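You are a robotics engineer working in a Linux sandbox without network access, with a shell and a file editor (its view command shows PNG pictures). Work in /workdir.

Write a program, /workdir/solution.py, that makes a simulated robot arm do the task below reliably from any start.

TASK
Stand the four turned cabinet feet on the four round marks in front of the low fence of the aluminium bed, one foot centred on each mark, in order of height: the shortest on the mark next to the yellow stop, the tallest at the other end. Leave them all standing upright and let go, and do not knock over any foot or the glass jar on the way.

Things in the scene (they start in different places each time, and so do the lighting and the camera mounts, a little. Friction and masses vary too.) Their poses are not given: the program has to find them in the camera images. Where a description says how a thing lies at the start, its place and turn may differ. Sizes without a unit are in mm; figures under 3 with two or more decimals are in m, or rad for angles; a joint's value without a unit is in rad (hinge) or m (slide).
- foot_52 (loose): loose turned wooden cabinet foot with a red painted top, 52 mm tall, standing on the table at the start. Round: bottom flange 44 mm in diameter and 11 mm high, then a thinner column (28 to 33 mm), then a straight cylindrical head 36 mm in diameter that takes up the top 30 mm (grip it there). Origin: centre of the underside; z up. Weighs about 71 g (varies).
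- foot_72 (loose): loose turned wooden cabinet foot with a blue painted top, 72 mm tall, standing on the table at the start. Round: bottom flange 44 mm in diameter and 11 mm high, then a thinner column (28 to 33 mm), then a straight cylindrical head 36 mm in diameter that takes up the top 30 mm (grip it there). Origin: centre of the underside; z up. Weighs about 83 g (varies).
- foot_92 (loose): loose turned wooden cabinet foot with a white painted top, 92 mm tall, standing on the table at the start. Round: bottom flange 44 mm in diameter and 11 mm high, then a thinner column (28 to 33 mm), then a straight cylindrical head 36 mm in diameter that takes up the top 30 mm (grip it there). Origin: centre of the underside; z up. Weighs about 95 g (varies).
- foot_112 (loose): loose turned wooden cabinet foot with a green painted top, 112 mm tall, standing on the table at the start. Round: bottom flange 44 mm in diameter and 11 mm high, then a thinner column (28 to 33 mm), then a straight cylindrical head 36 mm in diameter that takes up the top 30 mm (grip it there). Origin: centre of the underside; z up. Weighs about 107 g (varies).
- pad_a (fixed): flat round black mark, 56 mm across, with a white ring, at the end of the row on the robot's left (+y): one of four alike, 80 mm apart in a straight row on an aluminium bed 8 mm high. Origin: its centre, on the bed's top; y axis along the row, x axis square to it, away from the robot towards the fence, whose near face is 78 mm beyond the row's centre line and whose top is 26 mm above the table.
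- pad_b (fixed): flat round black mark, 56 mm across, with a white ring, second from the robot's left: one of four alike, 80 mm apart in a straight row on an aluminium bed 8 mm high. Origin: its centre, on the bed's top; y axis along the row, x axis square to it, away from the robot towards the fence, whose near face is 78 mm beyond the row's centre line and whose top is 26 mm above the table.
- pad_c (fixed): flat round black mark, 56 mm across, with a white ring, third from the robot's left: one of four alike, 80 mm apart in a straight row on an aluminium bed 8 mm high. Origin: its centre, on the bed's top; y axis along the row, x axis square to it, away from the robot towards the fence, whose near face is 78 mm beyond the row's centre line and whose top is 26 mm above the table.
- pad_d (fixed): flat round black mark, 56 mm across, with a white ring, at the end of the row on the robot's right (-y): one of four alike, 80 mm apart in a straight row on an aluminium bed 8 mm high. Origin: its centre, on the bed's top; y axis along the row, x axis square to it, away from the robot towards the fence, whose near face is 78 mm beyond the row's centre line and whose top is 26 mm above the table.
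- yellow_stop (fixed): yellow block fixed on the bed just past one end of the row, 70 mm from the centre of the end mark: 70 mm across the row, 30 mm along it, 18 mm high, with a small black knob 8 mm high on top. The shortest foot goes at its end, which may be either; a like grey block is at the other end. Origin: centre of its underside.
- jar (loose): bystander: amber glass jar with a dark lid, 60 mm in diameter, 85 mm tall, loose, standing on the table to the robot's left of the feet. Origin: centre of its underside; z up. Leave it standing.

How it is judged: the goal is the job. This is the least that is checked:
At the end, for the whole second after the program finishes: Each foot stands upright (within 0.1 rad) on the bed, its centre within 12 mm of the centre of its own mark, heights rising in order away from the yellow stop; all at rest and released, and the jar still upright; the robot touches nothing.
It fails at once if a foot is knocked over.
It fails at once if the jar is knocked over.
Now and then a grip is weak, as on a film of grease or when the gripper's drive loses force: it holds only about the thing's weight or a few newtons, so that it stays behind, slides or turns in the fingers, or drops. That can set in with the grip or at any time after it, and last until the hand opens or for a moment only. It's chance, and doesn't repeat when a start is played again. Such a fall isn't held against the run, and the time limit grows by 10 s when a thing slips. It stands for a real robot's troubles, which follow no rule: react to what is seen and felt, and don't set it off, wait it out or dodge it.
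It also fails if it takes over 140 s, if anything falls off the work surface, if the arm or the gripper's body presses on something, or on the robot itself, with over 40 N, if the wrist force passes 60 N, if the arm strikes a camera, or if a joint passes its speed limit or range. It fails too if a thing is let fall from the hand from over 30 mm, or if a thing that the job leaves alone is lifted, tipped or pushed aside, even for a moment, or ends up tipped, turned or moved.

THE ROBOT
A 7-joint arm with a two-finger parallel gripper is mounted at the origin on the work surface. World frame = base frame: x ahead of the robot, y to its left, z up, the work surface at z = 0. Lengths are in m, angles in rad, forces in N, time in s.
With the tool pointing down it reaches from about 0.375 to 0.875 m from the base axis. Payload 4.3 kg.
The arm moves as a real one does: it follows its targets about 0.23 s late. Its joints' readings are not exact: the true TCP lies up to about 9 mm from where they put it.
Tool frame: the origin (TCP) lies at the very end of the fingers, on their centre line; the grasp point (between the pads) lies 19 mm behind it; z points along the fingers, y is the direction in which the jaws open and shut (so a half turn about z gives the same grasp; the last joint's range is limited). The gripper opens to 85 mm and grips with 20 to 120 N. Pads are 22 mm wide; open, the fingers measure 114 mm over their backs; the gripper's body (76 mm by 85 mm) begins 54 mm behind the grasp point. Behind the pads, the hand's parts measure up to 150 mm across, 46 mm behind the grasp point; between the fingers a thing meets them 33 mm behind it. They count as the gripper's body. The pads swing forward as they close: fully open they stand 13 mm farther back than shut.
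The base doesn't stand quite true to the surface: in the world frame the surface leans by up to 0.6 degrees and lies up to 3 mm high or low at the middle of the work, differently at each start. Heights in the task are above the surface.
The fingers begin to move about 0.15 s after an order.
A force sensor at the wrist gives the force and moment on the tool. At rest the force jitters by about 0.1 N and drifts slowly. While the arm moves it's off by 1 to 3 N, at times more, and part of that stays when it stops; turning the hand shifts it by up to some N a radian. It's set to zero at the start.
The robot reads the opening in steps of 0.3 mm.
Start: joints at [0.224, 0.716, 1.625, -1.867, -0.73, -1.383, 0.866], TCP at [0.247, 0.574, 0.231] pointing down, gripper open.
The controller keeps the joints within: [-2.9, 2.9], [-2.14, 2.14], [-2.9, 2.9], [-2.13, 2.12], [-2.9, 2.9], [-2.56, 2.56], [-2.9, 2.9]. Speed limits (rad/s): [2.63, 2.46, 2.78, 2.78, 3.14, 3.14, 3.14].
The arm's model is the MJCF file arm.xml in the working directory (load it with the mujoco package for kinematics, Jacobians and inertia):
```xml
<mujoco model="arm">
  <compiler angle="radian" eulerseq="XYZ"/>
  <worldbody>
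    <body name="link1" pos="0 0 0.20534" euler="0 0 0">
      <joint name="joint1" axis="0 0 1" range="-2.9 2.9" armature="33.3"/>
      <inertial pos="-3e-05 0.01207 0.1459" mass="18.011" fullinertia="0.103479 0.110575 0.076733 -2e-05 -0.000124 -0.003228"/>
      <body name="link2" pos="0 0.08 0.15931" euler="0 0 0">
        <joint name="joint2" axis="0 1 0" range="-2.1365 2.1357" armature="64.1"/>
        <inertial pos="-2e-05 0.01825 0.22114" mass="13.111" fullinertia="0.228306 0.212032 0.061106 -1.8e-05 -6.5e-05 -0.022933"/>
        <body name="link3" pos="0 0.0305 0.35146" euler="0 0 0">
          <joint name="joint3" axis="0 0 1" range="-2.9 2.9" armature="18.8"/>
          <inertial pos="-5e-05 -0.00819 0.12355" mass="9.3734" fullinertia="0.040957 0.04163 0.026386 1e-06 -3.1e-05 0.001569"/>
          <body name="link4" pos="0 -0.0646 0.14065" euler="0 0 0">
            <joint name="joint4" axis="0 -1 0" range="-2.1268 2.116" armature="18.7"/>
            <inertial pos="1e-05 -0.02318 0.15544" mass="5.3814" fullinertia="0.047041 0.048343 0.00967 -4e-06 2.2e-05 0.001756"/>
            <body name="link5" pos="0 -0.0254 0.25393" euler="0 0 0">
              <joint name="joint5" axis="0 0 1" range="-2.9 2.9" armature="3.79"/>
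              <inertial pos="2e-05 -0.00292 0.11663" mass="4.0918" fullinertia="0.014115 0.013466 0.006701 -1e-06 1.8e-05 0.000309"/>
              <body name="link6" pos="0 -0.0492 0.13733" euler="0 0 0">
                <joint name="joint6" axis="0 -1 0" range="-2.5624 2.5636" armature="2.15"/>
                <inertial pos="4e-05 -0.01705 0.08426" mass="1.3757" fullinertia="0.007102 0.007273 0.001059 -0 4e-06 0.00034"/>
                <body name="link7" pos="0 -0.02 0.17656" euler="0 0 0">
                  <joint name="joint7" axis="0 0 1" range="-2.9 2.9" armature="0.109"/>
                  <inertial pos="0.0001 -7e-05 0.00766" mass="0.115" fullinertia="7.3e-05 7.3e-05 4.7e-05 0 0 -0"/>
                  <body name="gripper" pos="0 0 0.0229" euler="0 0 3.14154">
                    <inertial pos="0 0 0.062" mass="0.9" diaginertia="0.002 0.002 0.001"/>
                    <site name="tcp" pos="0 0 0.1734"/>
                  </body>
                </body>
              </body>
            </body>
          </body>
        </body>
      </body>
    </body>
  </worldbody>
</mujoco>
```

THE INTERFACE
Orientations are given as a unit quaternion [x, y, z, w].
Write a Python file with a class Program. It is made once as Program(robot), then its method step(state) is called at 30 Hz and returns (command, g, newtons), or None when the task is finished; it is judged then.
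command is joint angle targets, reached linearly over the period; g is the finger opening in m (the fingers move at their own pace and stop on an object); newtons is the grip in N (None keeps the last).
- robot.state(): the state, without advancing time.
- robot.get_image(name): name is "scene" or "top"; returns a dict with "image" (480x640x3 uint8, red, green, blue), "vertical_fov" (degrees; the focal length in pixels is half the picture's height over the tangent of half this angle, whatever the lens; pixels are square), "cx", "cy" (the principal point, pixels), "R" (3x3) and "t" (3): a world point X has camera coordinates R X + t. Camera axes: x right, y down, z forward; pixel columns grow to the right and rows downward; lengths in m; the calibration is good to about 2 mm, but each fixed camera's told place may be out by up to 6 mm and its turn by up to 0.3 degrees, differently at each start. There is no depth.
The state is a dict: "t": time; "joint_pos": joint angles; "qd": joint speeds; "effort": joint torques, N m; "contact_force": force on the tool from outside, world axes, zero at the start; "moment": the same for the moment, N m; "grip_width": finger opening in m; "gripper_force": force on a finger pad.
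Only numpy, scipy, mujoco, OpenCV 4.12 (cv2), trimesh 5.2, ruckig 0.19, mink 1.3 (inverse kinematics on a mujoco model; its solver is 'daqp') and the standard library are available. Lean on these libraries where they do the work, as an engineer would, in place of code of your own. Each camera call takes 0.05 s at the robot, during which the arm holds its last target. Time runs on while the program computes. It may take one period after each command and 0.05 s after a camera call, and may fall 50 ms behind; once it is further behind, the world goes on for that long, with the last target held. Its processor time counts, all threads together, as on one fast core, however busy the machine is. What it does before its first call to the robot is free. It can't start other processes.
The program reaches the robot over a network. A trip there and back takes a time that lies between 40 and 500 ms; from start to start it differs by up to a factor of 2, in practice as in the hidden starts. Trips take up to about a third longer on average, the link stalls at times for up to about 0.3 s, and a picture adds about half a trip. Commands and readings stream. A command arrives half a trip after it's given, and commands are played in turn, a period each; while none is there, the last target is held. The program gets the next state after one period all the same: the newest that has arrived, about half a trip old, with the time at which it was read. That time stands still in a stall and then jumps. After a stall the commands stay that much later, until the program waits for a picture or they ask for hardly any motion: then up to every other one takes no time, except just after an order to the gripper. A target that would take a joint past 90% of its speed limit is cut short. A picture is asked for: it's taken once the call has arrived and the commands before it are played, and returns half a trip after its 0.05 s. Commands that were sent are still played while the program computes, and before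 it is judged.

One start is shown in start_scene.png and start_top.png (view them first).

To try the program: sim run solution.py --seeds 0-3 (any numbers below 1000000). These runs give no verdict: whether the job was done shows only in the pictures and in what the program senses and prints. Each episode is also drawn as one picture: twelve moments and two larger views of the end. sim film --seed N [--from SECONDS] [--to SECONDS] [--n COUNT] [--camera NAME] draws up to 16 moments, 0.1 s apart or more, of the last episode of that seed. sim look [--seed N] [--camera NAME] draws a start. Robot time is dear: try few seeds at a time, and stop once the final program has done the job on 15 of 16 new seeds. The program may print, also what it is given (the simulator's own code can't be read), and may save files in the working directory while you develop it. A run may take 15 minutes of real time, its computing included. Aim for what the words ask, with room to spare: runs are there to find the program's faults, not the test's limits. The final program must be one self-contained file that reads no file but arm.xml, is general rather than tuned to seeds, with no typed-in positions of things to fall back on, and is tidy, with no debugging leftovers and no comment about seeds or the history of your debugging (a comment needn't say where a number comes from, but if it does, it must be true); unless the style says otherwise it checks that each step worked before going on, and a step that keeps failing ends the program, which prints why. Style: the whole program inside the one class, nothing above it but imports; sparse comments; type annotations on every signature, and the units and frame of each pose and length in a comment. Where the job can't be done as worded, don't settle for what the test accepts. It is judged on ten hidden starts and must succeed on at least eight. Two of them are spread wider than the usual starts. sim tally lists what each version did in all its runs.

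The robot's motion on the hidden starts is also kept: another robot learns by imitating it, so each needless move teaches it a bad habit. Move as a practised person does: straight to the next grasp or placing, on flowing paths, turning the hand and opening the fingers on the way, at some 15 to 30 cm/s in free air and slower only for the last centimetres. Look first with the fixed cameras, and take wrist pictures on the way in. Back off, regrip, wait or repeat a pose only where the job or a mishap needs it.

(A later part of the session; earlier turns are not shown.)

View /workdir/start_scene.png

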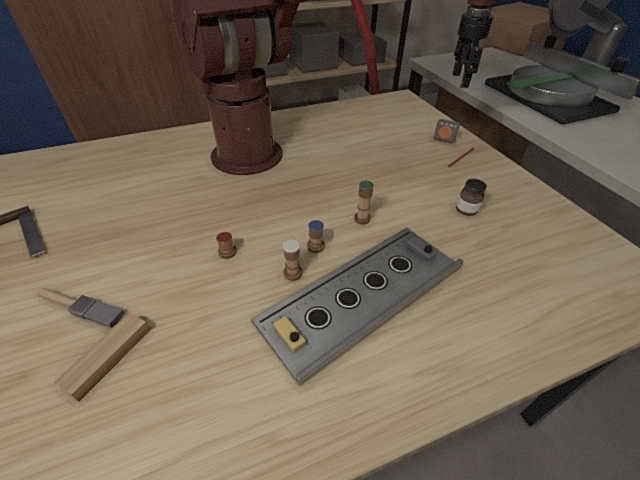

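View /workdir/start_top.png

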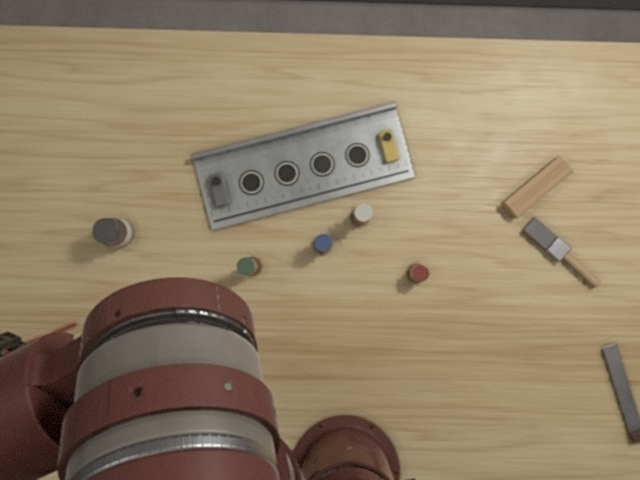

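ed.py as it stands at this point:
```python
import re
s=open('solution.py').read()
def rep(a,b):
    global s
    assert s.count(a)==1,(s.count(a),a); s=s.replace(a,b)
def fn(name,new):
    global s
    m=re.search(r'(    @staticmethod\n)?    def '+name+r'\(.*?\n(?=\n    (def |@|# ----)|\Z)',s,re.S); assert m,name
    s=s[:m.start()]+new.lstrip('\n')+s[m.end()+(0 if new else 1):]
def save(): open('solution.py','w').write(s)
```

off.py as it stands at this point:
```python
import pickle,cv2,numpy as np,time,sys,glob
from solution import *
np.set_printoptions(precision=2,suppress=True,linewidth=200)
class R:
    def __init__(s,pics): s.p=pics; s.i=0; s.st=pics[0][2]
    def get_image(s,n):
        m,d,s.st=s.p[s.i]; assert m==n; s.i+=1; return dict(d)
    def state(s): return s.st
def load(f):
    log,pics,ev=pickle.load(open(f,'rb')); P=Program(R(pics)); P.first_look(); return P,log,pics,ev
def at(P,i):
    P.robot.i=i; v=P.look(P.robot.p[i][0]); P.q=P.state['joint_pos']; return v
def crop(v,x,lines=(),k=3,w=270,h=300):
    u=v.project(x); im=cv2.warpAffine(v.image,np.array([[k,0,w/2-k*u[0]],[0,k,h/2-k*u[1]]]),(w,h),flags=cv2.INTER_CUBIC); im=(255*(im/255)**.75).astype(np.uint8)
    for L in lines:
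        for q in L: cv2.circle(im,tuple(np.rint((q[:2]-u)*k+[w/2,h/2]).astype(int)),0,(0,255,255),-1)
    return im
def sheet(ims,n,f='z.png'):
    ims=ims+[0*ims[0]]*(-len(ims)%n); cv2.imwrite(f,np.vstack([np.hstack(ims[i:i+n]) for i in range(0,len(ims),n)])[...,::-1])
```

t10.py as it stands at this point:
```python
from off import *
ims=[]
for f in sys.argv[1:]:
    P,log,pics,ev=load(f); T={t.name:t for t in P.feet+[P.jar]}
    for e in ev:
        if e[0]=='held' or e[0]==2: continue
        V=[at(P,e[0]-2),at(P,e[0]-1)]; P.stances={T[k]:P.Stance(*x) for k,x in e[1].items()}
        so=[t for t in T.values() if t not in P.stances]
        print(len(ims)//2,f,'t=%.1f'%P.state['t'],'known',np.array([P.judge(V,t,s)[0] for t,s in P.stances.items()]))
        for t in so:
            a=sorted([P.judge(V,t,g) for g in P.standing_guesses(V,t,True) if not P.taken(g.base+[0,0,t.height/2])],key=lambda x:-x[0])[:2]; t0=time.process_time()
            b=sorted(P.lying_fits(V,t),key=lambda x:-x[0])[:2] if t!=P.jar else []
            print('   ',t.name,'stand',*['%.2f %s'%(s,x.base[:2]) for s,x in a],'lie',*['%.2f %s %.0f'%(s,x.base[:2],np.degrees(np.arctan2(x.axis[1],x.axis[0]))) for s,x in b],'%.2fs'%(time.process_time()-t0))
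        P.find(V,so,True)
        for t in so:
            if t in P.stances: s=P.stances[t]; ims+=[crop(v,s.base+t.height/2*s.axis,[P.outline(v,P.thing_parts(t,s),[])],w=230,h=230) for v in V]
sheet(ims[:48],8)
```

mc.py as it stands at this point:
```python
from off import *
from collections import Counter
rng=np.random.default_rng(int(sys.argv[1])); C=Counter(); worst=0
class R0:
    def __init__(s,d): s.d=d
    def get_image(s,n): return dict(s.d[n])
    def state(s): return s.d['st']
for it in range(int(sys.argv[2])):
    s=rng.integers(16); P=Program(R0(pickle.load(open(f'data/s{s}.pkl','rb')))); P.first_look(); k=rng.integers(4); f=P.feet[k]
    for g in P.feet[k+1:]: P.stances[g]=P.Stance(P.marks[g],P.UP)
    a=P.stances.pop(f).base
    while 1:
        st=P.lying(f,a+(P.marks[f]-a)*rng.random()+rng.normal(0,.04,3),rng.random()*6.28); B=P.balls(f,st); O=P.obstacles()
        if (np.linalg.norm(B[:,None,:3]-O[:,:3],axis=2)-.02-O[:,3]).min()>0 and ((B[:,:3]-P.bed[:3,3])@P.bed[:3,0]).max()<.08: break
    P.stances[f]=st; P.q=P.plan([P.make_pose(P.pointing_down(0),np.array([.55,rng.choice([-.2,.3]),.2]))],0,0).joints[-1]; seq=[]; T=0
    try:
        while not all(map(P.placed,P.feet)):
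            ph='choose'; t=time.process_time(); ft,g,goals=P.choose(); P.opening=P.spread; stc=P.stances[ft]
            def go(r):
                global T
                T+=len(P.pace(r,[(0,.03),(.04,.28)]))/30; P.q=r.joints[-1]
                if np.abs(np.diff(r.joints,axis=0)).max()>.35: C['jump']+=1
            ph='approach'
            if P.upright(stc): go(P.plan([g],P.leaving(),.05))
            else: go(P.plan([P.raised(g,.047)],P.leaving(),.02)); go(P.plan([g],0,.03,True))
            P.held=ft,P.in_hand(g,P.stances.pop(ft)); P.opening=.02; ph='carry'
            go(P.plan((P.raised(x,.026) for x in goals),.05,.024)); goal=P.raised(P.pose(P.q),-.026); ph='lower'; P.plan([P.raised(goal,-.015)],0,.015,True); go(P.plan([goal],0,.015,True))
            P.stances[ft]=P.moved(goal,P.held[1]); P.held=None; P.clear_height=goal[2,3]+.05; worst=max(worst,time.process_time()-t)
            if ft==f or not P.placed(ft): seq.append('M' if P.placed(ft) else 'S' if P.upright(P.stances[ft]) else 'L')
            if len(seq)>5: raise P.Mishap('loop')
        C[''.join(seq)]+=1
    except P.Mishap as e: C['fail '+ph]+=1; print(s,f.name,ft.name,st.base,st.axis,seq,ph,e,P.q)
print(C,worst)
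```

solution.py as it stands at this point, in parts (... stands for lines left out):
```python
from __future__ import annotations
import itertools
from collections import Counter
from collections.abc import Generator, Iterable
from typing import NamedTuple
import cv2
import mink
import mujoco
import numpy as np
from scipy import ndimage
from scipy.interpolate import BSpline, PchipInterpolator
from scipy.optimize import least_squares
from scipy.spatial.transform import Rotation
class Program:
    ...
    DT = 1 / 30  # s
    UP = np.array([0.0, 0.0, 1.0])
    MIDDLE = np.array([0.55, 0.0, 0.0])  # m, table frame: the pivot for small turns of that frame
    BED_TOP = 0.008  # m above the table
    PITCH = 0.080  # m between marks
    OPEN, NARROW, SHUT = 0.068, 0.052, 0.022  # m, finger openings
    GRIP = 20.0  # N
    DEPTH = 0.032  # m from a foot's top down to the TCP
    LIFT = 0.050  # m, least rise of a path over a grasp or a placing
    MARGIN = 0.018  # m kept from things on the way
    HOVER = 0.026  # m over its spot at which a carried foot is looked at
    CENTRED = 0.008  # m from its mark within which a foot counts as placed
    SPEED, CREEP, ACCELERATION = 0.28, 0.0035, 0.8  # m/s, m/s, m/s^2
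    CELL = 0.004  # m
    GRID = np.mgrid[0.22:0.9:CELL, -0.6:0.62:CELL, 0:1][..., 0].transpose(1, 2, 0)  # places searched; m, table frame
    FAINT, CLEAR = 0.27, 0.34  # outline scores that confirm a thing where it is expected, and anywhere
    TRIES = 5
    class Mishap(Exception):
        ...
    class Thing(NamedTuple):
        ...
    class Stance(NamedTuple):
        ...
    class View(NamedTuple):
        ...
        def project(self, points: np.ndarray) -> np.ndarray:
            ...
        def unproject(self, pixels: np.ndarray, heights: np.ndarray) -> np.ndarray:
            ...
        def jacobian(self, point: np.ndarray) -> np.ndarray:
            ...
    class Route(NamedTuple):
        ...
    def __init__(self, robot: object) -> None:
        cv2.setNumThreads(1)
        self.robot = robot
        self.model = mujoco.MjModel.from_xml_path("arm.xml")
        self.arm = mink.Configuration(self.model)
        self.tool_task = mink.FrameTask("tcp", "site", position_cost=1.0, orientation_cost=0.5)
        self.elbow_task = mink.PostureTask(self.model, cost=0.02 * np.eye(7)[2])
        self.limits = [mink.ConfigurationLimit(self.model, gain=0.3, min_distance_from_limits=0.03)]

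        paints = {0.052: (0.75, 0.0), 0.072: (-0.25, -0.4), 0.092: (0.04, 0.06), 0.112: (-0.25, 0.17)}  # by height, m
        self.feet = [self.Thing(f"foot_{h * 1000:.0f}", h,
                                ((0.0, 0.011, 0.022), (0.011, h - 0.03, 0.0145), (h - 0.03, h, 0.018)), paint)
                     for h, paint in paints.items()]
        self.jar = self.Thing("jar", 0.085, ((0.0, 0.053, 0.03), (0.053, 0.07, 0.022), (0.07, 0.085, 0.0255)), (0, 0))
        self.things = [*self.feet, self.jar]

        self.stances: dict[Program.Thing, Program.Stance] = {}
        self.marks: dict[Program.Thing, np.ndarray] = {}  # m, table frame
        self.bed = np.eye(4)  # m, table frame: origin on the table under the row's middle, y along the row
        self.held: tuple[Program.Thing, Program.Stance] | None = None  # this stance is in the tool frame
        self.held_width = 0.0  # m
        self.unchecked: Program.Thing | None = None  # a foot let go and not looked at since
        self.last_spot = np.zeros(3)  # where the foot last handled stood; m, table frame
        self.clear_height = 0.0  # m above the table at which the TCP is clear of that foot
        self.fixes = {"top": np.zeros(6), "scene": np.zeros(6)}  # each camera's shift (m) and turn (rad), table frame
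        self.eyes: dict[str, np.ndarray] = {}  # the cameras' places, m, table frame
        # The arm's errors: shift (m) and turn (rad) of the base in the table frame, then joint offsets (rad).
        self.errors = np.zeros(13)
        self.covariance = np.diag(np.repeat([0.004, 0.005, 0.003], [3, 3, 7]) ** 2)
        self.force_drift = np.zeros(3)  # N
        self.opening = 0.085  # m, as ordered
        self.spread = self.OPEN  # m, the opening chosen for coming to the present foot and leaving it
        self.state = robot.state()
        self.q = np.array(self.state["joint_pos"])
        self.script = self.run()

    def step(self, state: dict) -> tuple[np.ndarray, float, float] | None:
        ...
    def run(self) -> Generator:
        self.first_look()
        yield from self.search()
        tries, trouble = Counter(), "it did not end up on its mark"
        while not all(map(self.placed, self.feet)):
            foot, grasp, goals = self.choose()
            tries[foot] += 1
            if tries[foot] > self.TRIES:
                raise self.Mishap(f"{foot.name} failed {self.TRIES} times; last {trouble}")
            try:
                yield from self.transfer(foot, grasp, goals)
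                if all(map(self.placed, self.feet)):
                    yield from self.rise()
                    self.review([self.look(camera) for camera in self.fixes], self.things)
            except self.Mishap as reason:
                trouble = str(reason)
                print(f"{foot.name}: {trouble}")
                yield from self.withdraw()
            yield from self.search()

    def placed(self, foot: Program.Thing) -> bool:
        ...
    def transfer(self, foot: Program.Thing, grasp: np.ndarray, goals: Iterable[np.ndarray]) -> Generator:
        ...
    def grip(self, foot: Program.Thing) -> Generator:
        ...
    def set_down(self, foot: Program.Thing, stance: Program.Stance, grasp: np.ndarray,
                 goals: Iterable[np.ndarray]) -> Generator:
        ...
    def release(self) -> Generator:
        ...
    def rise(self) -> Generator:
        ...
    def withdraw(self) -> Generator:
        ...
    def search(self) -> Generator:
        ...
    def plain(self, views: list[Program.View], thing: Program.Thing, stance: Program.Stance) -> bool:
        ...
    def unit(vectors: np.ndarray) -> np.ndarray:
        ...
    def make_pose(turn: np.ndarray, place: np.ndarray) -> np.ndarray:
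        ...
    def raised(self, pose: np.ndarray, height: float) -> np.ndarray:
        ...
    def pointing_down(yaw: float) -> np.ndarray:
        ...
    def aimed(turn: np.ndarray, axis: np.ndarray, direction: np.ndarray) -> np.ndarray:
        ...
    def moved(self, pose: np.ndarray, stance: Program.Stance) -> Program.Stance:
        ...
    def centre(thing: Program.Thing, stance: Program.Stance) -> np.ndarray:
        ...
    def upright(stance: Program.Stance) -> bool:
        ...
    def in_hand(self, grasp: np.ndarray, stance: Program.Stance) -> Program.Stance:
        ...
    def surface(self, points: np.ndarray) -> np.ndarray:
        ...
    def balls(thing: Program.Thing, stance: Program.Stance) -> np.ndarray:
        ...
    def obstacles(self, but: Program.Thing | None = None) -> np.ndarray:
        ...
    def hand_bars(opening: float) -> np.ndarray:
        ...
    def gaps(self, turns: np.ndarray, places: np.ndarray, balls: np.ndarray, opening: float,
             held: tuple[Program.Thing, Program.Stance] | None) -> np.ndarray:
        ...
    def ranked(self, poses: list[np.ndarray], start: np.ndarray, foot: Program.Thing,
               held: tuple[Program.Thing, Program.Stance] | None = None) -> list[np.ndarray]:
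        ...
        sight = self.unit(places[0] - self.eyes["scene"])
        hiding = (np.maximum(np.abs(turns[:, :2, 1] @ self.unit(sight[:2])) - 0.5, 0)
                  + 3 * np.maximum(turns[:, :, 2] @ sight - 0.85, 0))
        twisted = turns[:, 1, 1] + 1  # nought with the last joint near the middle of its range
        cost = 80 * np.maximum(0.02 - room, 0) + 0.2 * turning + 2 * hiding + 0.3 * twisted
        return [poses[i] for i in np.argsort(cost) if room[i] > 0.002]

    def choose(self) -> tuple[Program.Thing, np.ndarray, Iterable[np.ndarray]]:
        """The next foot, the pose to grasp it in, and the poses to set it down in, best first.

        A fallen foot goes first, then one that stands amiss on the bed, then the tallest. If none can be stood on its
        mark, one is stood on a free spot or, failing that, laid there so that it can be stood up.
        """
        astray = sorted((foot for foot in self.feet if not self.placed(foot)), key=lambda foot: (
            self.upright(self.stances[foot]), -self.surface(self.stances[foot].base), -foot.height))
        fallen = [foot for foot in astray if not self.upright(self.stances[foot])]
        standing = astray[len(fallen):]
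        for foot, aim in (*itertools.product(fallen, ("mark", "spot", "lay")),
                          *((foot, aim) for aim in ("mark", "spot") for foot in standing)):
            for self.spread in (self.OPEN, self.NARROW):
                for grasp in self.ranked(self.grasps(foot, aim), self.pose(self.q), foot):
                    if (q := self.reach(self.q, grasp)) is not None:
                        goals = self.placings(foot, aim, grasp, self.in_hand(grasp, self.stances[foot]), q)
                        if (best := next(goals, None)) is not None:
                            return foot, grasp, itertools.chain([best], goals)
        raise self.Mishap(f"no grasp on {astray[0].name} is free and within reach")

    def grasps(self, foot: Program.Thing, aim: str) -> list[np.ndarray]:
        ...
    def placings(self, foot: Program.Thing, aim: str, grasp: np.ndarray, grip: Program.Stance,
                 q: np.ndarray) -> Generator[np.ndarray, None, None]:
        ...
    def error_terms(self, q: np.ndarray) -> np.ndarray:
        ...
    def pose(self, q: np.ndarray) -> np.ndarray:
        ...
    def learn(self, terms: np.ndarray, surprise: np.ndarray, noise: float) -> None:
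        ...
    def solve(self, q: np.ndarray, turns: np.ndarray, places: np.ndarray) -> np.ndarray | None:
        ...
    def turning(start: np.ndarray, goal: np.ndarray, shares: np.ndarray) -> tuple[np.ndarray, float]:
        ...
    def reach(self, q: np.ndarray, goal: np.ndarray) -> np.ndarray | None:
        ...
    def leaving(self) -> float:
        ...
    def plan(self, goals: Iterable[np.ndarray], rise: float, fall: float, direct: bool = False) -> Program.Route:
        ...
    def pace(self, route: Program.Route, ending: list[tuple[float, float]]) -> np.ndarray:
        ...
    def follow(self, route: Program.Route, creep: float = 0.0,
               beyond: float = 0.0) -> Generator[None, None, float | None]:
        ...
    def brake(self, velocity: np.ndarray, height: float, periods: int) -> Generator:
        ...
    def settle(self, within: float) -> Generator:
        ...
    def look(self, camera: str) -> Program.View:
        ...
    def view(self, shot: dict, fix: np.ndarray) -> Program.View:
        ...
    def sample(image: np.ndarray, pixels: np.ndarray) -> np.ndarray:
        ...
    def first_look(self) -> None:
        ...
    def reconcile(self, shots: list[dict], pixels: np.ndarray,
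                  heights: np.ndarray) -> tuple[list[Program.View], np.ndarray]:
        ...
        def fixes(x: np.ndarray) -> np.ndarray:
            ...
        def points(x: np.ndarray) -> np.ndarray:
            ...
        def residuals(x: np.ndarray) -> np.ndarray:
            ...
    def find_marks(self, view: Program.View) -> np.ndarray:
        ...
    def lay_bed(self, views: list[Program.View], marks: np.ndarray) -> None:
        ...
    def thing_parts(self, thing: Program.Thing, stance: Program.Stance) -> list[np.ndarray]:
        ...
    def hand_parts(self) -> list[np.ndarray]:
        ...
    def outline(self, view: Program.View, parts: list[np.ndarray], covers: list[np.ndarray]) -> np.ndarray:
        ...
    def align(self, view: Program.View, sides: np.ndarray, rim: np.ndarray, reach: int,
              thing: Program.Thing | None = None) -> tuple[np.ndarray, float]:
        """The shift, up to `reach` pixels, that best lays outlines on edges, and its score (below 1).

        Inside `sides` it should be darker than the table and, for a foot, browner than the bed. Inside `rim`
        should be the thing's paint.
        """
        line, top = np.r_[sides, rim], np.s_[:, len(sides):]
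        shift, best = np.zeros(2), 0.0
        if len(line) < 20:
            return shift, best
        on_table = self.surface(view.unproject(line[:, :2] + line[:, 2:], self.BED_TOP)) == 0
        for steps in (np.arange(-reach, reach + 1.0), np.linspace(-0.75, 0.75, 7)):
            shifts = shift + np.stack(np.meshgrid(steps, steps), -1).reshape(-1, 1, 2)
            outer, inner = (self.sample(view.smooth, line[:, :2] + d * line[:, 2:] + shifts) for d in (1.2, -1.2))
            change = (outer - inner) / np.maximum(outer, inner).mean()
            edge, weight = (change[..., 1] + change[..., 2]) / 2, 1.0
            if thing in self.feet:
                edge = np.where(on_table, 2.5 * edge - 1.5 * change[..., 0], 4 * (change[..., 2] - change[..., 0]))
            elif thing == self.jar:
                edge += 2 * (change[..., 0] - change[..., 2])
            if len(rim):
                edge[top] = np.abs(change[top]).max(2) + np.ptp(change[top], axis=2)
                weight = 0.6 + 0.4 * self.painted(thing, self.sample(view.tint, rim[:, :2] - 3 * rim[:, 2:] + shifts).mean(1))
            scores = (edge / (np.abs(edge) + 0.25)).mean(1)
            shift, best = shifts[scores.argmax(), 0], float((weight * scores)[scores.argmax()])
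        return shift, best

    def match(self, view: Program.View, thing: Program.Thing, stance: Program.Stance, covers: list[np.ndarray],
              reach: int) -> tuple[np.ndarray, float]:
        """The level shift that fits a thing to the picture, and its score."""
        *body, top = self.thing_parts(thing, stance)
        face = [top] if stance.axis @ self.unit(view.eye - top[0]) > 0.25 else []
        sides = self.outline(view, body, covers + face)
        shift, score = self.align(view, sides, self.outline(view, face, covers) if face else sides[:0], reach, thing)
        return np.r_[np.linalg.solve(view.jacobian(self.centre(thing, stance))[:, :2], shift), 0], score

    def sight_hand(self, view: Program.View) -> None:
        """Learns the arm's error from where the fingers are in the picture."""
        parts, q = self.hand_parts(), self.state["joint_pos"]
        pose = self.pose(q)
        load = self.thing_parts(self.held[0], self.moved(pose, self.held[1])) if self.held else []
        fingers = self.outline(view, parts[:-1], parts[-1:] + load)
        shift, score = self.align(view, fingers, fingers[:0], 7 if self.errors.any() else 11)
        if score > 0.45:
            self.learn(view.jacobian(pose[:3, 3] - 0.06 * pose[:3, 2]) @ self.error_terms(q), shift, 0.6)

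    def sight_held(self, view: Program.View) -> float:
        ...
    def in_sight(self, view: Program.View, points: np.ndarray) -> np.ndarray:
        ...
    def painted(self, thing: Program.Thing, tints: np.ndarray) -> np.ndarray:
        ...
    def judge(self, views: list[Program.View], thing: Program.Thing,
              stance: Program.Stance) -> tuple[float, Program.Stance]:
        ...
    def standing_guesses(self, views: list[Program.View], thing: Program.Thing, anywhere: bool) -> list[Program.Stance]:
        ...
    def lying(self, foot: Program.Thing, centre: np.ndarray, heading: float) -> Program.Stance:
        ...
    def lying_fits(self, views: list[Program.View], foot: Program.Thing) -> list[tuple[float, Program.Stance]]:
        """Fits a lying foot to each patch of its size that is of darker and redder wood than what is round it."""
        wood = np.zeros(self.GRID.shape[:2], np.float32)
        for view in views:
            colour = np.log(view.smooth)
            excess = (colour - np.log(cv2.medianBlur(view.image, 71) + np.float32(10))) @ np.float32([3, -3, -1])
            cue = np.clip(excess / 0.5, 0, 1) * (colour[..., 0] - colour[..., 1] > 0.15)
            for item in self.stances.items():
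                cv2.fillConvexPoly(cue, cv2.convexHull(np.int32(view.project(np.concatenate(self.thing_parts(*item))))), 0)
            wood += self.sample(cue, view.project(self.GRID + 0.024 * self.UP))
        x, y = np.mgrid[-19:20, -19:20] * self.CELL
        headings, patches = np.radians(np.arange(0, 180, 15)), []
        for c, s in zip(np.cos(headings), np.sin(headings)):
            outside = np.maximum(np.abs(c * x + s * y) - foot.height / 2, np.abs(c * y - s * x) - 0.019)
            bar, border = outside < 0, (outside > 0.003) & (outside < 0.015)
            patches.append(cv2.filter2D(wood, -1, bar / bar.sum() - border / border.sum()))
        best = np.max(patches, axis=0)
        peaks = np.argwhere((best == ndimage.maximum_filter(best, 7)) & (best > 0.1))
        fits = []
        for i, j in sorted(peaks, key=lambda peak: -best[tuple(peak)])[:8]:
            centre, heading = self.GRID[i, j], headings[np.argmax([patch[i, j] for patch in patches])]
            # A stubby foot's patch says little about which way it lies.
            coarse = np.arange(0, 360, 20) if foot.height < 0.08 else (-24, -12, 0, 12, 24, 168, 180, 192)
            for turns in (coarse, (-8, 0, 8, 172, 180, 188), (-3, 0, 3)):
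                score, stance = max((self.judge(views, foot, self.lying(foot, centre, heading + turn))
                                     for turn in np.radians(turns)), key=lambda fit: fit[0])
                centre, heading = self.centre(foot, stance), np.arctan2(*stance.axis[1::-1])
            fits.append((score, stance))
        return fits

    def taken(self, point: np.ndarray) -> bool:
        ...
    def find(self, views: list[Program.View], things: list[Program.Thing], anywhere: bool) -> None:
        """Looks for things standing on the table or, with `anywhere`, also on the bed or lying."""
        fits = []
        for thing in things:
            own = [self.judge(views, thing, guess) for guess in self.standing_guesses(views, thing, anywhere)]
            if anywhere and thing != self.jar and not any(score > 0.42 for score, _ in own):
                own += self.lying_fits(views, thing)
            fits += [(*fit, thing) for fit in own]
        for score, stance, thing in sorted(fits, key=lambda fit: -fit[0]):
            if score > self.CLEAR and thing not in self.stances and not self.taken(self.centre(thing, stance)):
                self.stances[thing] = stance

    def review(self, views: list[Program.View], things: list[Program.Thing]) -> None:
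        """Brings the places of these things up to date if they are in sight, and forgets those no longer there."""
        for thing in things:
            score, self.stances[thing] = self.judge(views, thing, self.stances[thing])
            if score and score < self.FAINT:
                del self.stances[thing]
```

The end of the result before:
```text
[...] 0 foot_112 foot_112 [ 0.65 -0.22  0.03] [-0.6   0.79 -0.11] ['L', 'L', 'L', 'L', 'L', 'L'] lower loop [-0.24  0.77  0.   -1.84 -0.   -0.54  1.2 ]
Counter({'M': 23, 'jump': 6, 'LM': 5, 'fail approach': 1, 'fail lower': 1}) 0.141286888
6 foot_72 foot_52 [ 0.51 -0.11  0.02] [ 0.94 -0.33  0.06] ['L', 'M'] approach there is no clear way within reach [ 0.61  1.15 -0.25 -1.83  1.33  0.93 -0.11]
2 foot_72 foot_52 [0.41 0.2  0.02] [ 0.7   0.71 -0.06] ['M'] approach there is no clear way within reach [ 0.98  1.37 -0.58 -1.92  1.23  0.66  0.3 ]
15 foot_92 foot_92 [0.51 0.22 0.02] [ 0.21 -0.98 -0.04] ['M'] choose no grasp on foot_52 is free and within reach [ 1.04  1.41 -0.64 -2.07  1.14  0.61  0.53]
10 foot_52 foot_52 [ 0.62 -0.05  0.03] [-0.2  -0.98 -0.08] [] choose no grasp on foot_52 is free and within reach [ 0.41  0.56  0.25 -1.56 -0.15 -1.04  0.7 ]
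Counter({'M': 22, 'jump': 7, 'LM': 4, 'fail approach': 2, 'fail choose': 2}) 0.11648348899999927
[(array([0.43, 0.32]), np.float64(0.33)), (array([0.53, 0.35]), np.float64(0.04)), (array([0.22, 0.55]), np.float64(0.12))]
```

```bash
cd /workdir; python - <<'E'
from ed import *
rep("        self.arm = mink","        self.model.jnt_range[5, 1] = -0.1  # keeps the wrist from straightening and flipping over\n        self.arm = mink")
rep('''        for foot, aim in (*itertools.product(fallen, ("mark", "spot", "lay")),
                          *((foot, aim) for aim in ("mark", "spot") for foot in standing)):
''','''        on_bed = [foot for foot in fallen if self.surface(self.balls(foot, self.stances[foot])[:, :3]).any()]
        options = (fallen, "mark"), (fallen, "spot"), (on_bed, "lay"), (standing, "mark"), (fallen, "lay"), (standing, "spot")
        for foot, aim in ((foot, aim) for feet, aim in options for foot in feet):
''')
rep("if score > self.CLEAR and thing","if score > least and thing")
rep("        fits = []\n        for thing in things:","        fits, least = [], self.CLEAR if anywhere else self.FAINT\n        for thing in things:")
save()
from off import *
ims=[]
for f,i in (('c6',-2),('c8',-5),('c9',-2),('a2',None)):
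    P,log,pics,ev=load(f'keep/{f}.pkl'); i=len(pics)+i if i else [e[0] for e in ev if e[0]!='held'][3]-2
    c={'c6':(.68,0),'c8':(.47,.19),'c9':(.48,.2),'a2':(.62,-.15)}[f]
    for v in (at(P,i),at(P,i+1)):
        x=np.r_[c,.024]; D=np.log(v.smooth)-np.log(cv2.medianBlur(v.image,71)+np.float32(10))
        ims.append(crop(v,x,k=4,w=310,h=280))
        for m in (v.tint[...,0]*500,(D@np.float32([3,-3,-1]))*200): ims.append(crop(v._replace(image=np.dstack([np.clip(m,0,255).astype(np.uint8)]*3)),x,k=4,w=310,h=280))
sheet(ims,6)
P,log,pics,ev=load('keep/c8.pkl'); v=at(P,4); pa=P.hand_parts(); L=P.outline(v,pa[:-1],pa[-1:]); print(P.align(v,L,L[:0],12))
E
export OMP_NUM_THREADS=1; for i in 1 2 3; do python mc.py $i 30 > mc$i.txt 2>&1 & done; wait; cat mc?.txt
```

View /workdir/z.png

```text
(array([1.5, 0.5]), 0.39938244223594666)
15 foot_92 foot_72 [0.37 0.25 0.02] [ 0.9   0.44 -0.04] ['M'] approach there is no clear way within reach [ 1.18  1.72 -1.2  -2.01  2.64 -0.18 -0.82]
9 foot_72 foot_72 [ 0.71 -0.09  0.03] [-0.95  0.32 -0.06] [] approach there is no clear way within reach [ 0.41  0.56  0.25 -1.56 -0.15 -1.04  0.7 ]
8 foot_72 foot_52 [0.6  0.03 0.03] [ 0.05 -1.   -0.06] [] choose no grasp on foot_72 is free and within reach [ 0.31  0.88 -0.   -1.48  0.   -0.78  0.84]
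Counter({'M': 21, 'jump': 6, 'LM': 6, 'fail approach': 2, 'fail choose': 1}) 0.6326613860000005
1 foot_72 foot_52 [0.61 0.04 0.03] [ 0.   -0.99 -0.16] ['M'] approach there is no clear way within reach [ 1.2   1.51 -1.13 -1.79  2.73 -0.23 -1.24]
Counter({'M': 23, 'jump': 10, 'LM': 6, 'fail approach': 1}) 0.1368354949999997
9 foot_112 foot_52 [0.36 0.02 0.02] [ 0.88 -0.48 -0.04] ['M'] approach there is no clear way within reach [ 1.29  1.62 -1.24 -1.84  2.87 -0.26 -1.25]
7 foot_72 foot_72 [ 0.48 -0.03  0.02] [-0.76  0.64 -0.06] [] approach there is no clear way within reach [ 0.21  0.87 -0.01 -1.52  0.01 -0.76  0.9 ]
6 foot_72 foot_72 [ 0.51 -0.11  0.02] [ 0.94 -0.33  0.06] ['L'] carry there is no clear way within reach [ 0.63  0.85 -0.01 -1.86 -0.58 -0.73 -0.58]
15 foot_92 foot_52 [0.51 0.22 0.02] [ 0.21 -0.98 -0.04] ['M'] approach there is no clear way within reach [ 1.18  1.82 -1.26 -2.1   2.76 -0.4  -0.9 ]
10 foot_52 foot_52 [ 0.62 -0.05  0.03] [-0.2  -0.98 -0.08] [] choose no grasp on foot_52 is free and within reach [ 0.41  0.56  0.25 -1.56 -0.15 -1.04  0.7 ]
Counter({'M': 21, 'jump': 12, 'LM': 4, 'fail approach': 3, 'fail carry': 1, 'fail choose': 1}) 0.13215157000000133
```

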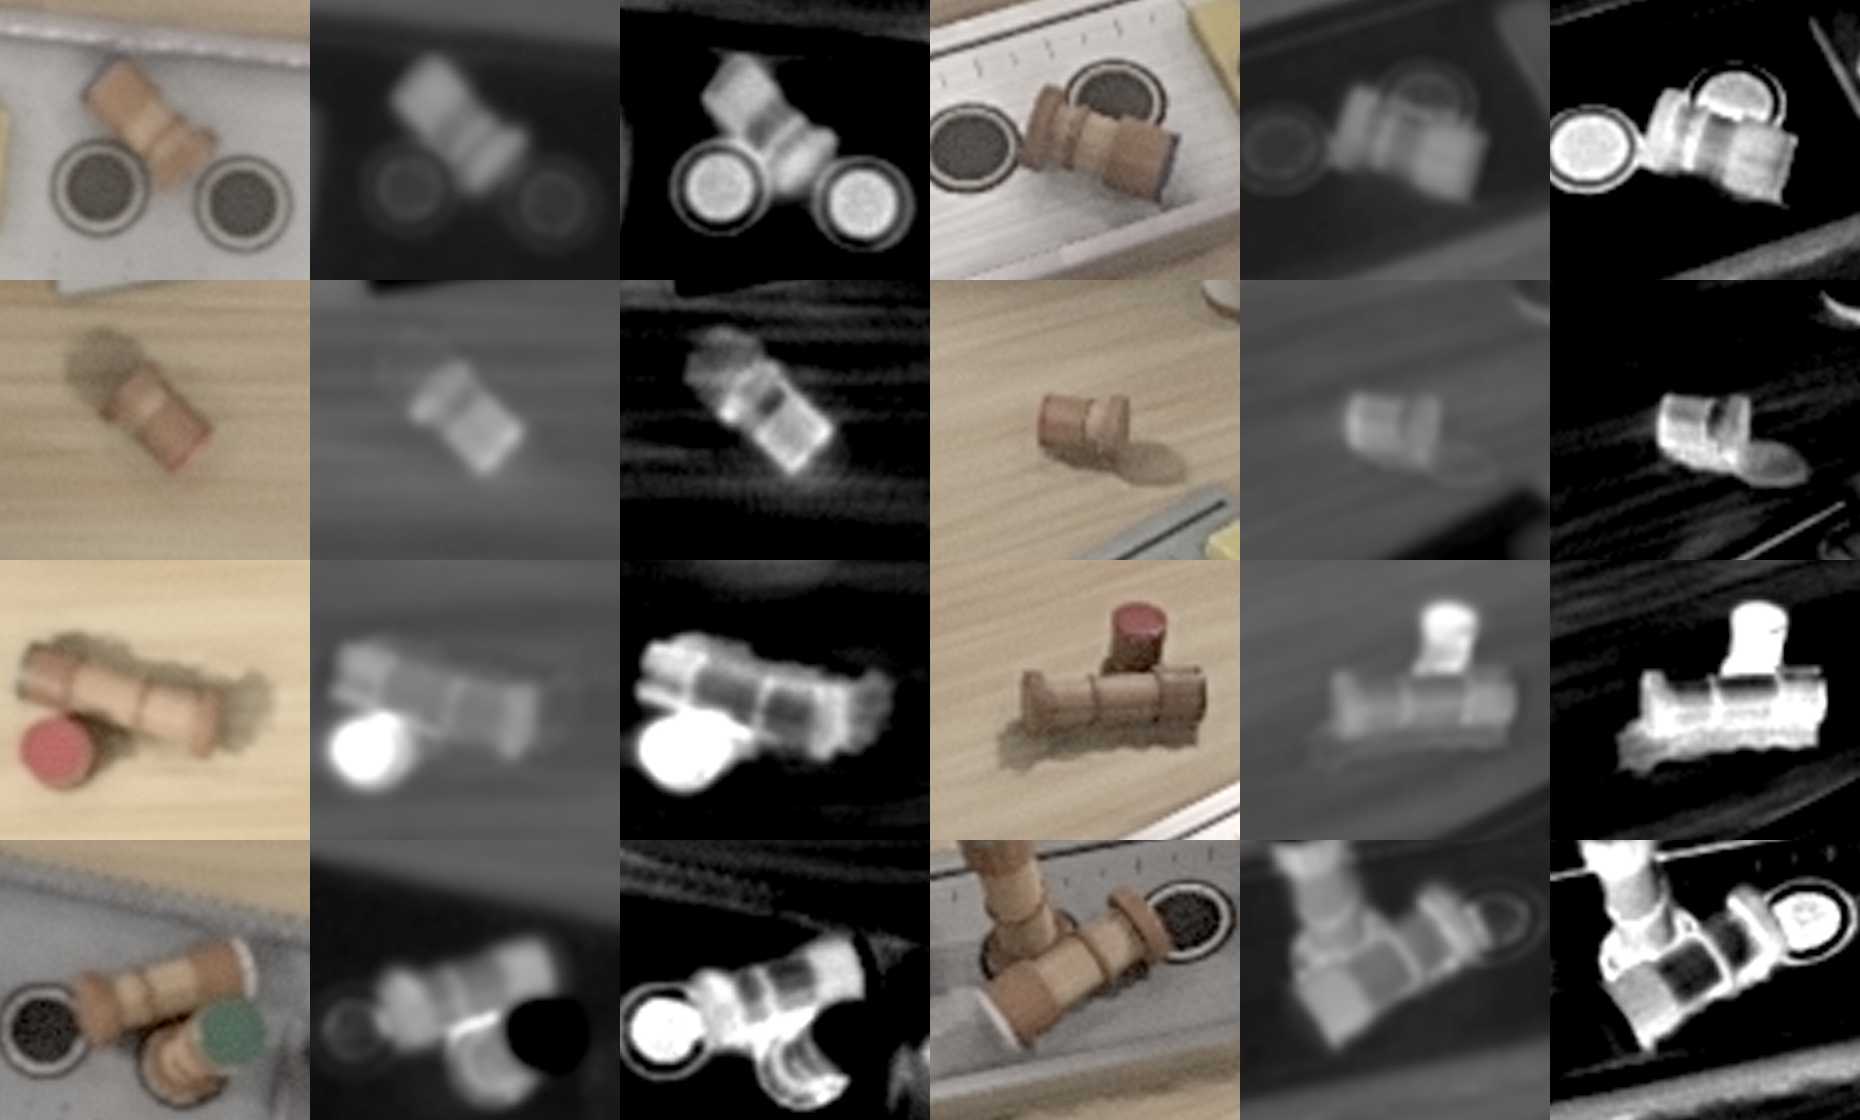

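```bash
cd /workdir; python - <<'E'
from ed import *
rep("thing: Program.Thing | None = None) ->","thing: Program.Thing | None = None, fallen: bool = False) ->")
rep('''            if thing in self.feet:
                edge = np.where''','''            if fallen:  # only its redness tells it from its own shadow
                edge = 12 * np.log(inner[..., 0] * outer[..., 1] / (inner[..., 1] * outer[..., 0]))
            elif thing in self.feet:
                edge = np.where''')
rep('''        shift, score = self.align(view, sides, self.outline(view, face, covers) if face else sides[:0], reach, thing)
''','''        rim = self.outline(view, face, covers) if face else sides[:0]
        shift, score = self.align(view, sides, rim, reach, thing, not self.upright(stance))
''')
rep('''            colour = np.log(view.smooth)
            excess = (colour - np.log(cv2.medianBlur(view.image, 71) + np.float32(10))) @ np.float32([3, -3, -1])
            cue = np.clip(excess / 0.5, 0, 1) * (colour[..., 0] - colour[..., 1] > 0.15)
''','''            redness = np.uint8(np.clip(400 * view.tint[..., 0], 0, 255))
            cue = np.clip(np.float32(cv2.subtract(redness, cv2.medianBlur(redness, 71))) / 40, 0, 1)
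''')
rep("that is of darker and redder wood than","that is redder than")
rep("if score > 0.45:","if score > self.CLEAR:")
rep("7 if self.errors.any() else 11","9 if self.errors.any() else 11")
rep("        self.model.jnt_range[5, 1] = -0.1  # keeps the wrist from straightening and flipping over\n","        self.model.jnt_range[4:6] = (-2.0, 2.0), (-2.5, -0.15)  # keeps the wrist from straightening or flipping over\n")
rep("self.transfer(foot, grasp, goals)","self.transfer(foot, grasp, route, goals)")
rep("foot, grasp, goals = self.choose()","foot, grasp, route, goals = self.choose()")
fn('transfer','''
    def transfer(self, foot: Program.Thing, grasp: np.ndarray, route: Program.Route,
                 goals: Iterable[np.ndarray]) -> Generator:
        self.opening, stance = self.spread, self.stances[foot]
        yield from self.follow(route)
        if self.unsighted(foot):
            yield from self.settle(0.01)
            self.sight_hand(self.look("scene"))
            yield from self.follow(self.plan([grasp], 0.0, 0.03, direct=True))
        self.last_spot, self.clear_height = stance.base, grasp[2, 3] + self.LIFT
        yield from self.grip(foot)
        yield from self.set_down(foot, stance, grasp, goals)
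        yield from self.release()

    def unsighted(self, foot: Program.Thing) -> bool:
        """Whether the arm's error is unknown in the posture for this foot, so that the hand is sighted over it first."""
        return not (self.errors.any() and self.upright(self.stances[foot]))
''')
rep("np.ndarray, Iterable[np.ndarray]]:","np.ndarray, Program.Route, Iterable[np.ndarray]]:")
rep("the pose to grasp it in, and","the pose to grasp it in, the way there, and")
rep('''                    if (q := self.reach(self.q, grasp)) is not None:
                        goals = self.placings(foot, aim, grasp, self.in_hand(grasp, self.stances[foot]), q)
                        if (best := next(goals, None)) is not None:
                            return foot, grasp, itertools.chain([best], goals)
''','''                    try:
                        route = self.plan([self.raised(grasp, short)], self.leaving(), max(self.LIFT - short, 0.02))
                    except self.Mishap:
                        continue
                    if (q := self.reach(route.joints[-1], grasp)) is not None:
                        goals = self.placings(foot, aim, grasp, self.in_hand(grasp, self.stances[foot]), q)
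                        if (best := next(goals, None)) is not None:
                            return foot, grasp, route, itertools.chain([best], goals)
''')
rep("            for self.spread in (self.OPEN, self.NARROW):\n","            short = self.DEPTH + 0.015 if self.unsighted(foot) else 0.0  # m above the grasp at which the way ends\n            for spread in (self.OPEN, self.NARROW):\n                self.spread = spread\n")
save()
t=open('mc.py').read()
t=t.replace("ft,g,goals=","ft,g,rt,goals=").replace("if P.upright(stc): go(P.plan([g],P.leaving(),.05))\n            else: go(P.plan([P.raised(g,.047)],P.leaving(),.02)); go","go(rt)\n            if P.unsighted(ft): go").replace("P.first_look();","P.first_look(); P.errors+=1e-6;")
open('mc.py','w').write(t)
E
export OMP_NUM_THREADS=1; for i in 1 2 3; do python mc.py $i 30 > mc$i.txt 2>&1 & done; python t10.py keep/c[689].pkl | head -16; python t10.py keep/a[123].pkl; wait; cat mc?.txt
```

```text
0 keep/c6.pkl t=25.6 known [0.   0.48 0.54 0.44]
    foot_72 stand 0.21 [0.65 0.09] 0.18 [ 0.63 -0.19] lie 0.59 [ 0.66 -0.02] 45 0.38 [ 0.8  -0.01] 3 0.64s
1 keep/c6.pkl t=28.9 known [0.45 0.48 0.4  0.51]
    foot_72 stand 0.23 [ 0.22 -0.4 ] 0.20 [ 0.31 -0.2 ] lie 0.71 [ 0.66 -0.02] 45 0.42 [ 0.72 -0.44] -3 0.69s
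2 keep/c8.pkl t=31.5 known [0.   0.56 0.53 0.56]
    foot_52 stand 0.22 [0.25 0.49] 0.19 [0.24 0.5 ] lie 0.67 [0.5  0.19] -144 0.39 [0.25 0.47] 118 0.65s
3 keep/c8.pkl t=34.4 known [0.47 0.55 0.53 0.56]
    foot_52 stand 0.09 [ 0.71 -0.01] 0.08 [ 0.73 -0.08] lie 0.75 [0.49 0.21] -132 0.39 [ 0.76 -0.45] -140 0.74s
4 keep/c8.pkl t=35.3 known [0.47 0.55 0.53 0.55]
    foot_52 stand 0.08 [ 0.73 -0.08] lie 0.75 [0.49 0.21] -132 0.39 [ 0.75 -0.45] -140 0.70s
5 keep/c9.pkl t=7.9 known [0.59 0.33 0.53 0.51]
    foot_112 stand 0.33 [ 0.71 -0.13] 0.29 [0.5  0.23] lie 0.51 [0.51 0.15] 90 0.40 [ 0.77 -0.12] -173 0.57s
6 keep/c9.pkl t=10.2 known [0.58 0.43 0.53 0.57]
    foot_112 stand 0.27 [ 0.68 -0.14] 0.21 [ 0.74 -0.13] lie 0.51 [0.47 0.16] 63 0.41 [ 0.77 -0.13] -175 0.56s
7 keep/c9.pkl t=13.9 known [0.59 0.44 0.49 0.59]
    foot_112 stand 0.27 [ 0.71 -0.13] 0.25 [ 0.21 -0.32] lie 0.50 [0.47 0.16] 63 0.34 [ 0.45 -0.46] -105 0.50s
0 keep/a1.pkl t=15.1 known [0.58 0.6  0.49 0.56]
    foot_92 stand 0.50 [0.41 0.17] 0.29 [0.24 0.2 ] lie 0.64 [0.43 0.16] 150 0.38 [0.3  0.59] 105 0.50s
1 keep/a2.pkl t=39.4 known [0.6  0.53 0.59 0.58]
    foot_92 stand 0.33 [0.65 0.11] 0.29 [0.41 0.1 ] lie 0.61 [ 0.63 -0.19] 102 0.51 [ 0.63 -0.19] 151 0.44s
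2 keep/a2.pkl t=61.2 known [0.61 0.56 0.6  0.68]
    foot_92 stand 0.18 [ 0.62 -0.14] 0.16 [ 0.48 -0.22] lie 0.61 [ 0.6  -0.11] -75 0.34 [0.37 0.24] -9 0.47s
3 keep/a2.pkl t=62.0 known [0.61 0.55 0.6  0.69]
    foot_92 stand 0.16 [0.63 0.15] 0.14 [ 0.62 -0.14] lie 0.61 [ 0.6  -0.11] -75 0.35 [0.37 0.13] -4 0.46s
4 keep/a2.pkl t=80.5 known [0.6  0.51 0.53 0.68]
    foot_92 stand 0.16 [0.62 0.01] 0.16 [ 0.68 -0.04] lie 0.65 [ 0.61 -0.1 ] 173 0.37 [0.31 0.59] 117 0.39s
5 keep/a2.pkl t=83.0 known [0.6  0.63 0.59 0.68]
    foot_92 stand 0.37 [ 0.21 -0.46] 0.33 [ 0.21 -0.26] lie 0.49 [ 0.54 -0.09] -15 0.44 [ 0.81 -0.46] 55 0.47s
6 keep/a2.pkl t=87.1 known [0.61 0.63 0.59 0.68]
    foot_92 stand 0.19 [0.6  0.02] 0.17 [ 0.48 -0.22] lie 0.48 [ 0.54 -0.09] -15 0.42 [0.69 0.12] 165 0.48s
7 keep/a2.pkl t=92.1 known [0.57 0.63 0.6  0.68]
    foot_92 stand 0.25 [0.33 0.56] 0.16 [ 0.48 -0.21] lie 0.49 [ 0.54 -0.09] -15 0.27 [ 0.48 -0.43] -120 0.36s
8 keep/a3.pkl t=17.2 known [0.55 0.53 0.52 0.6 ]
    foot_92 stand 0.44 [0.38 0.19] 0.21 [ 0.73 -0.16] lie 0.60 [0.4  0.18] 150 0.60 [0.4  0.18] 150 0.43s
8 foot_72 foot_52 [0.6  0.03 0.03] [ 0.05 -1.   -0.06] [] choose no grasp on foot_72 is free and within reach [ 0.31  0.88 -0.   -1.48  0.   -0.78  0.84]
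Counter({'M': 21, 'LM': 8, 'jump': 1, 'fail choose': 1}) 0.9161307450000002
Counter({'M': 24, 'LM': 6, 'jump': 2}) 0.31903188499999935
10 foot_52 foot_52 [ 0.62 -0.05  0.03] [-0.2  -0.98 -0.08] [] choose no grasp on foot_52 is free and within reach [ 0.41  0.56  0.25 -1.56 -0.15 -1.04  0.7 ]
Counter({'M': 22, 'LM': 6, 'jump': 2, 'SM': 1, 'fail choose': 1}) 0.5868560609999998
```

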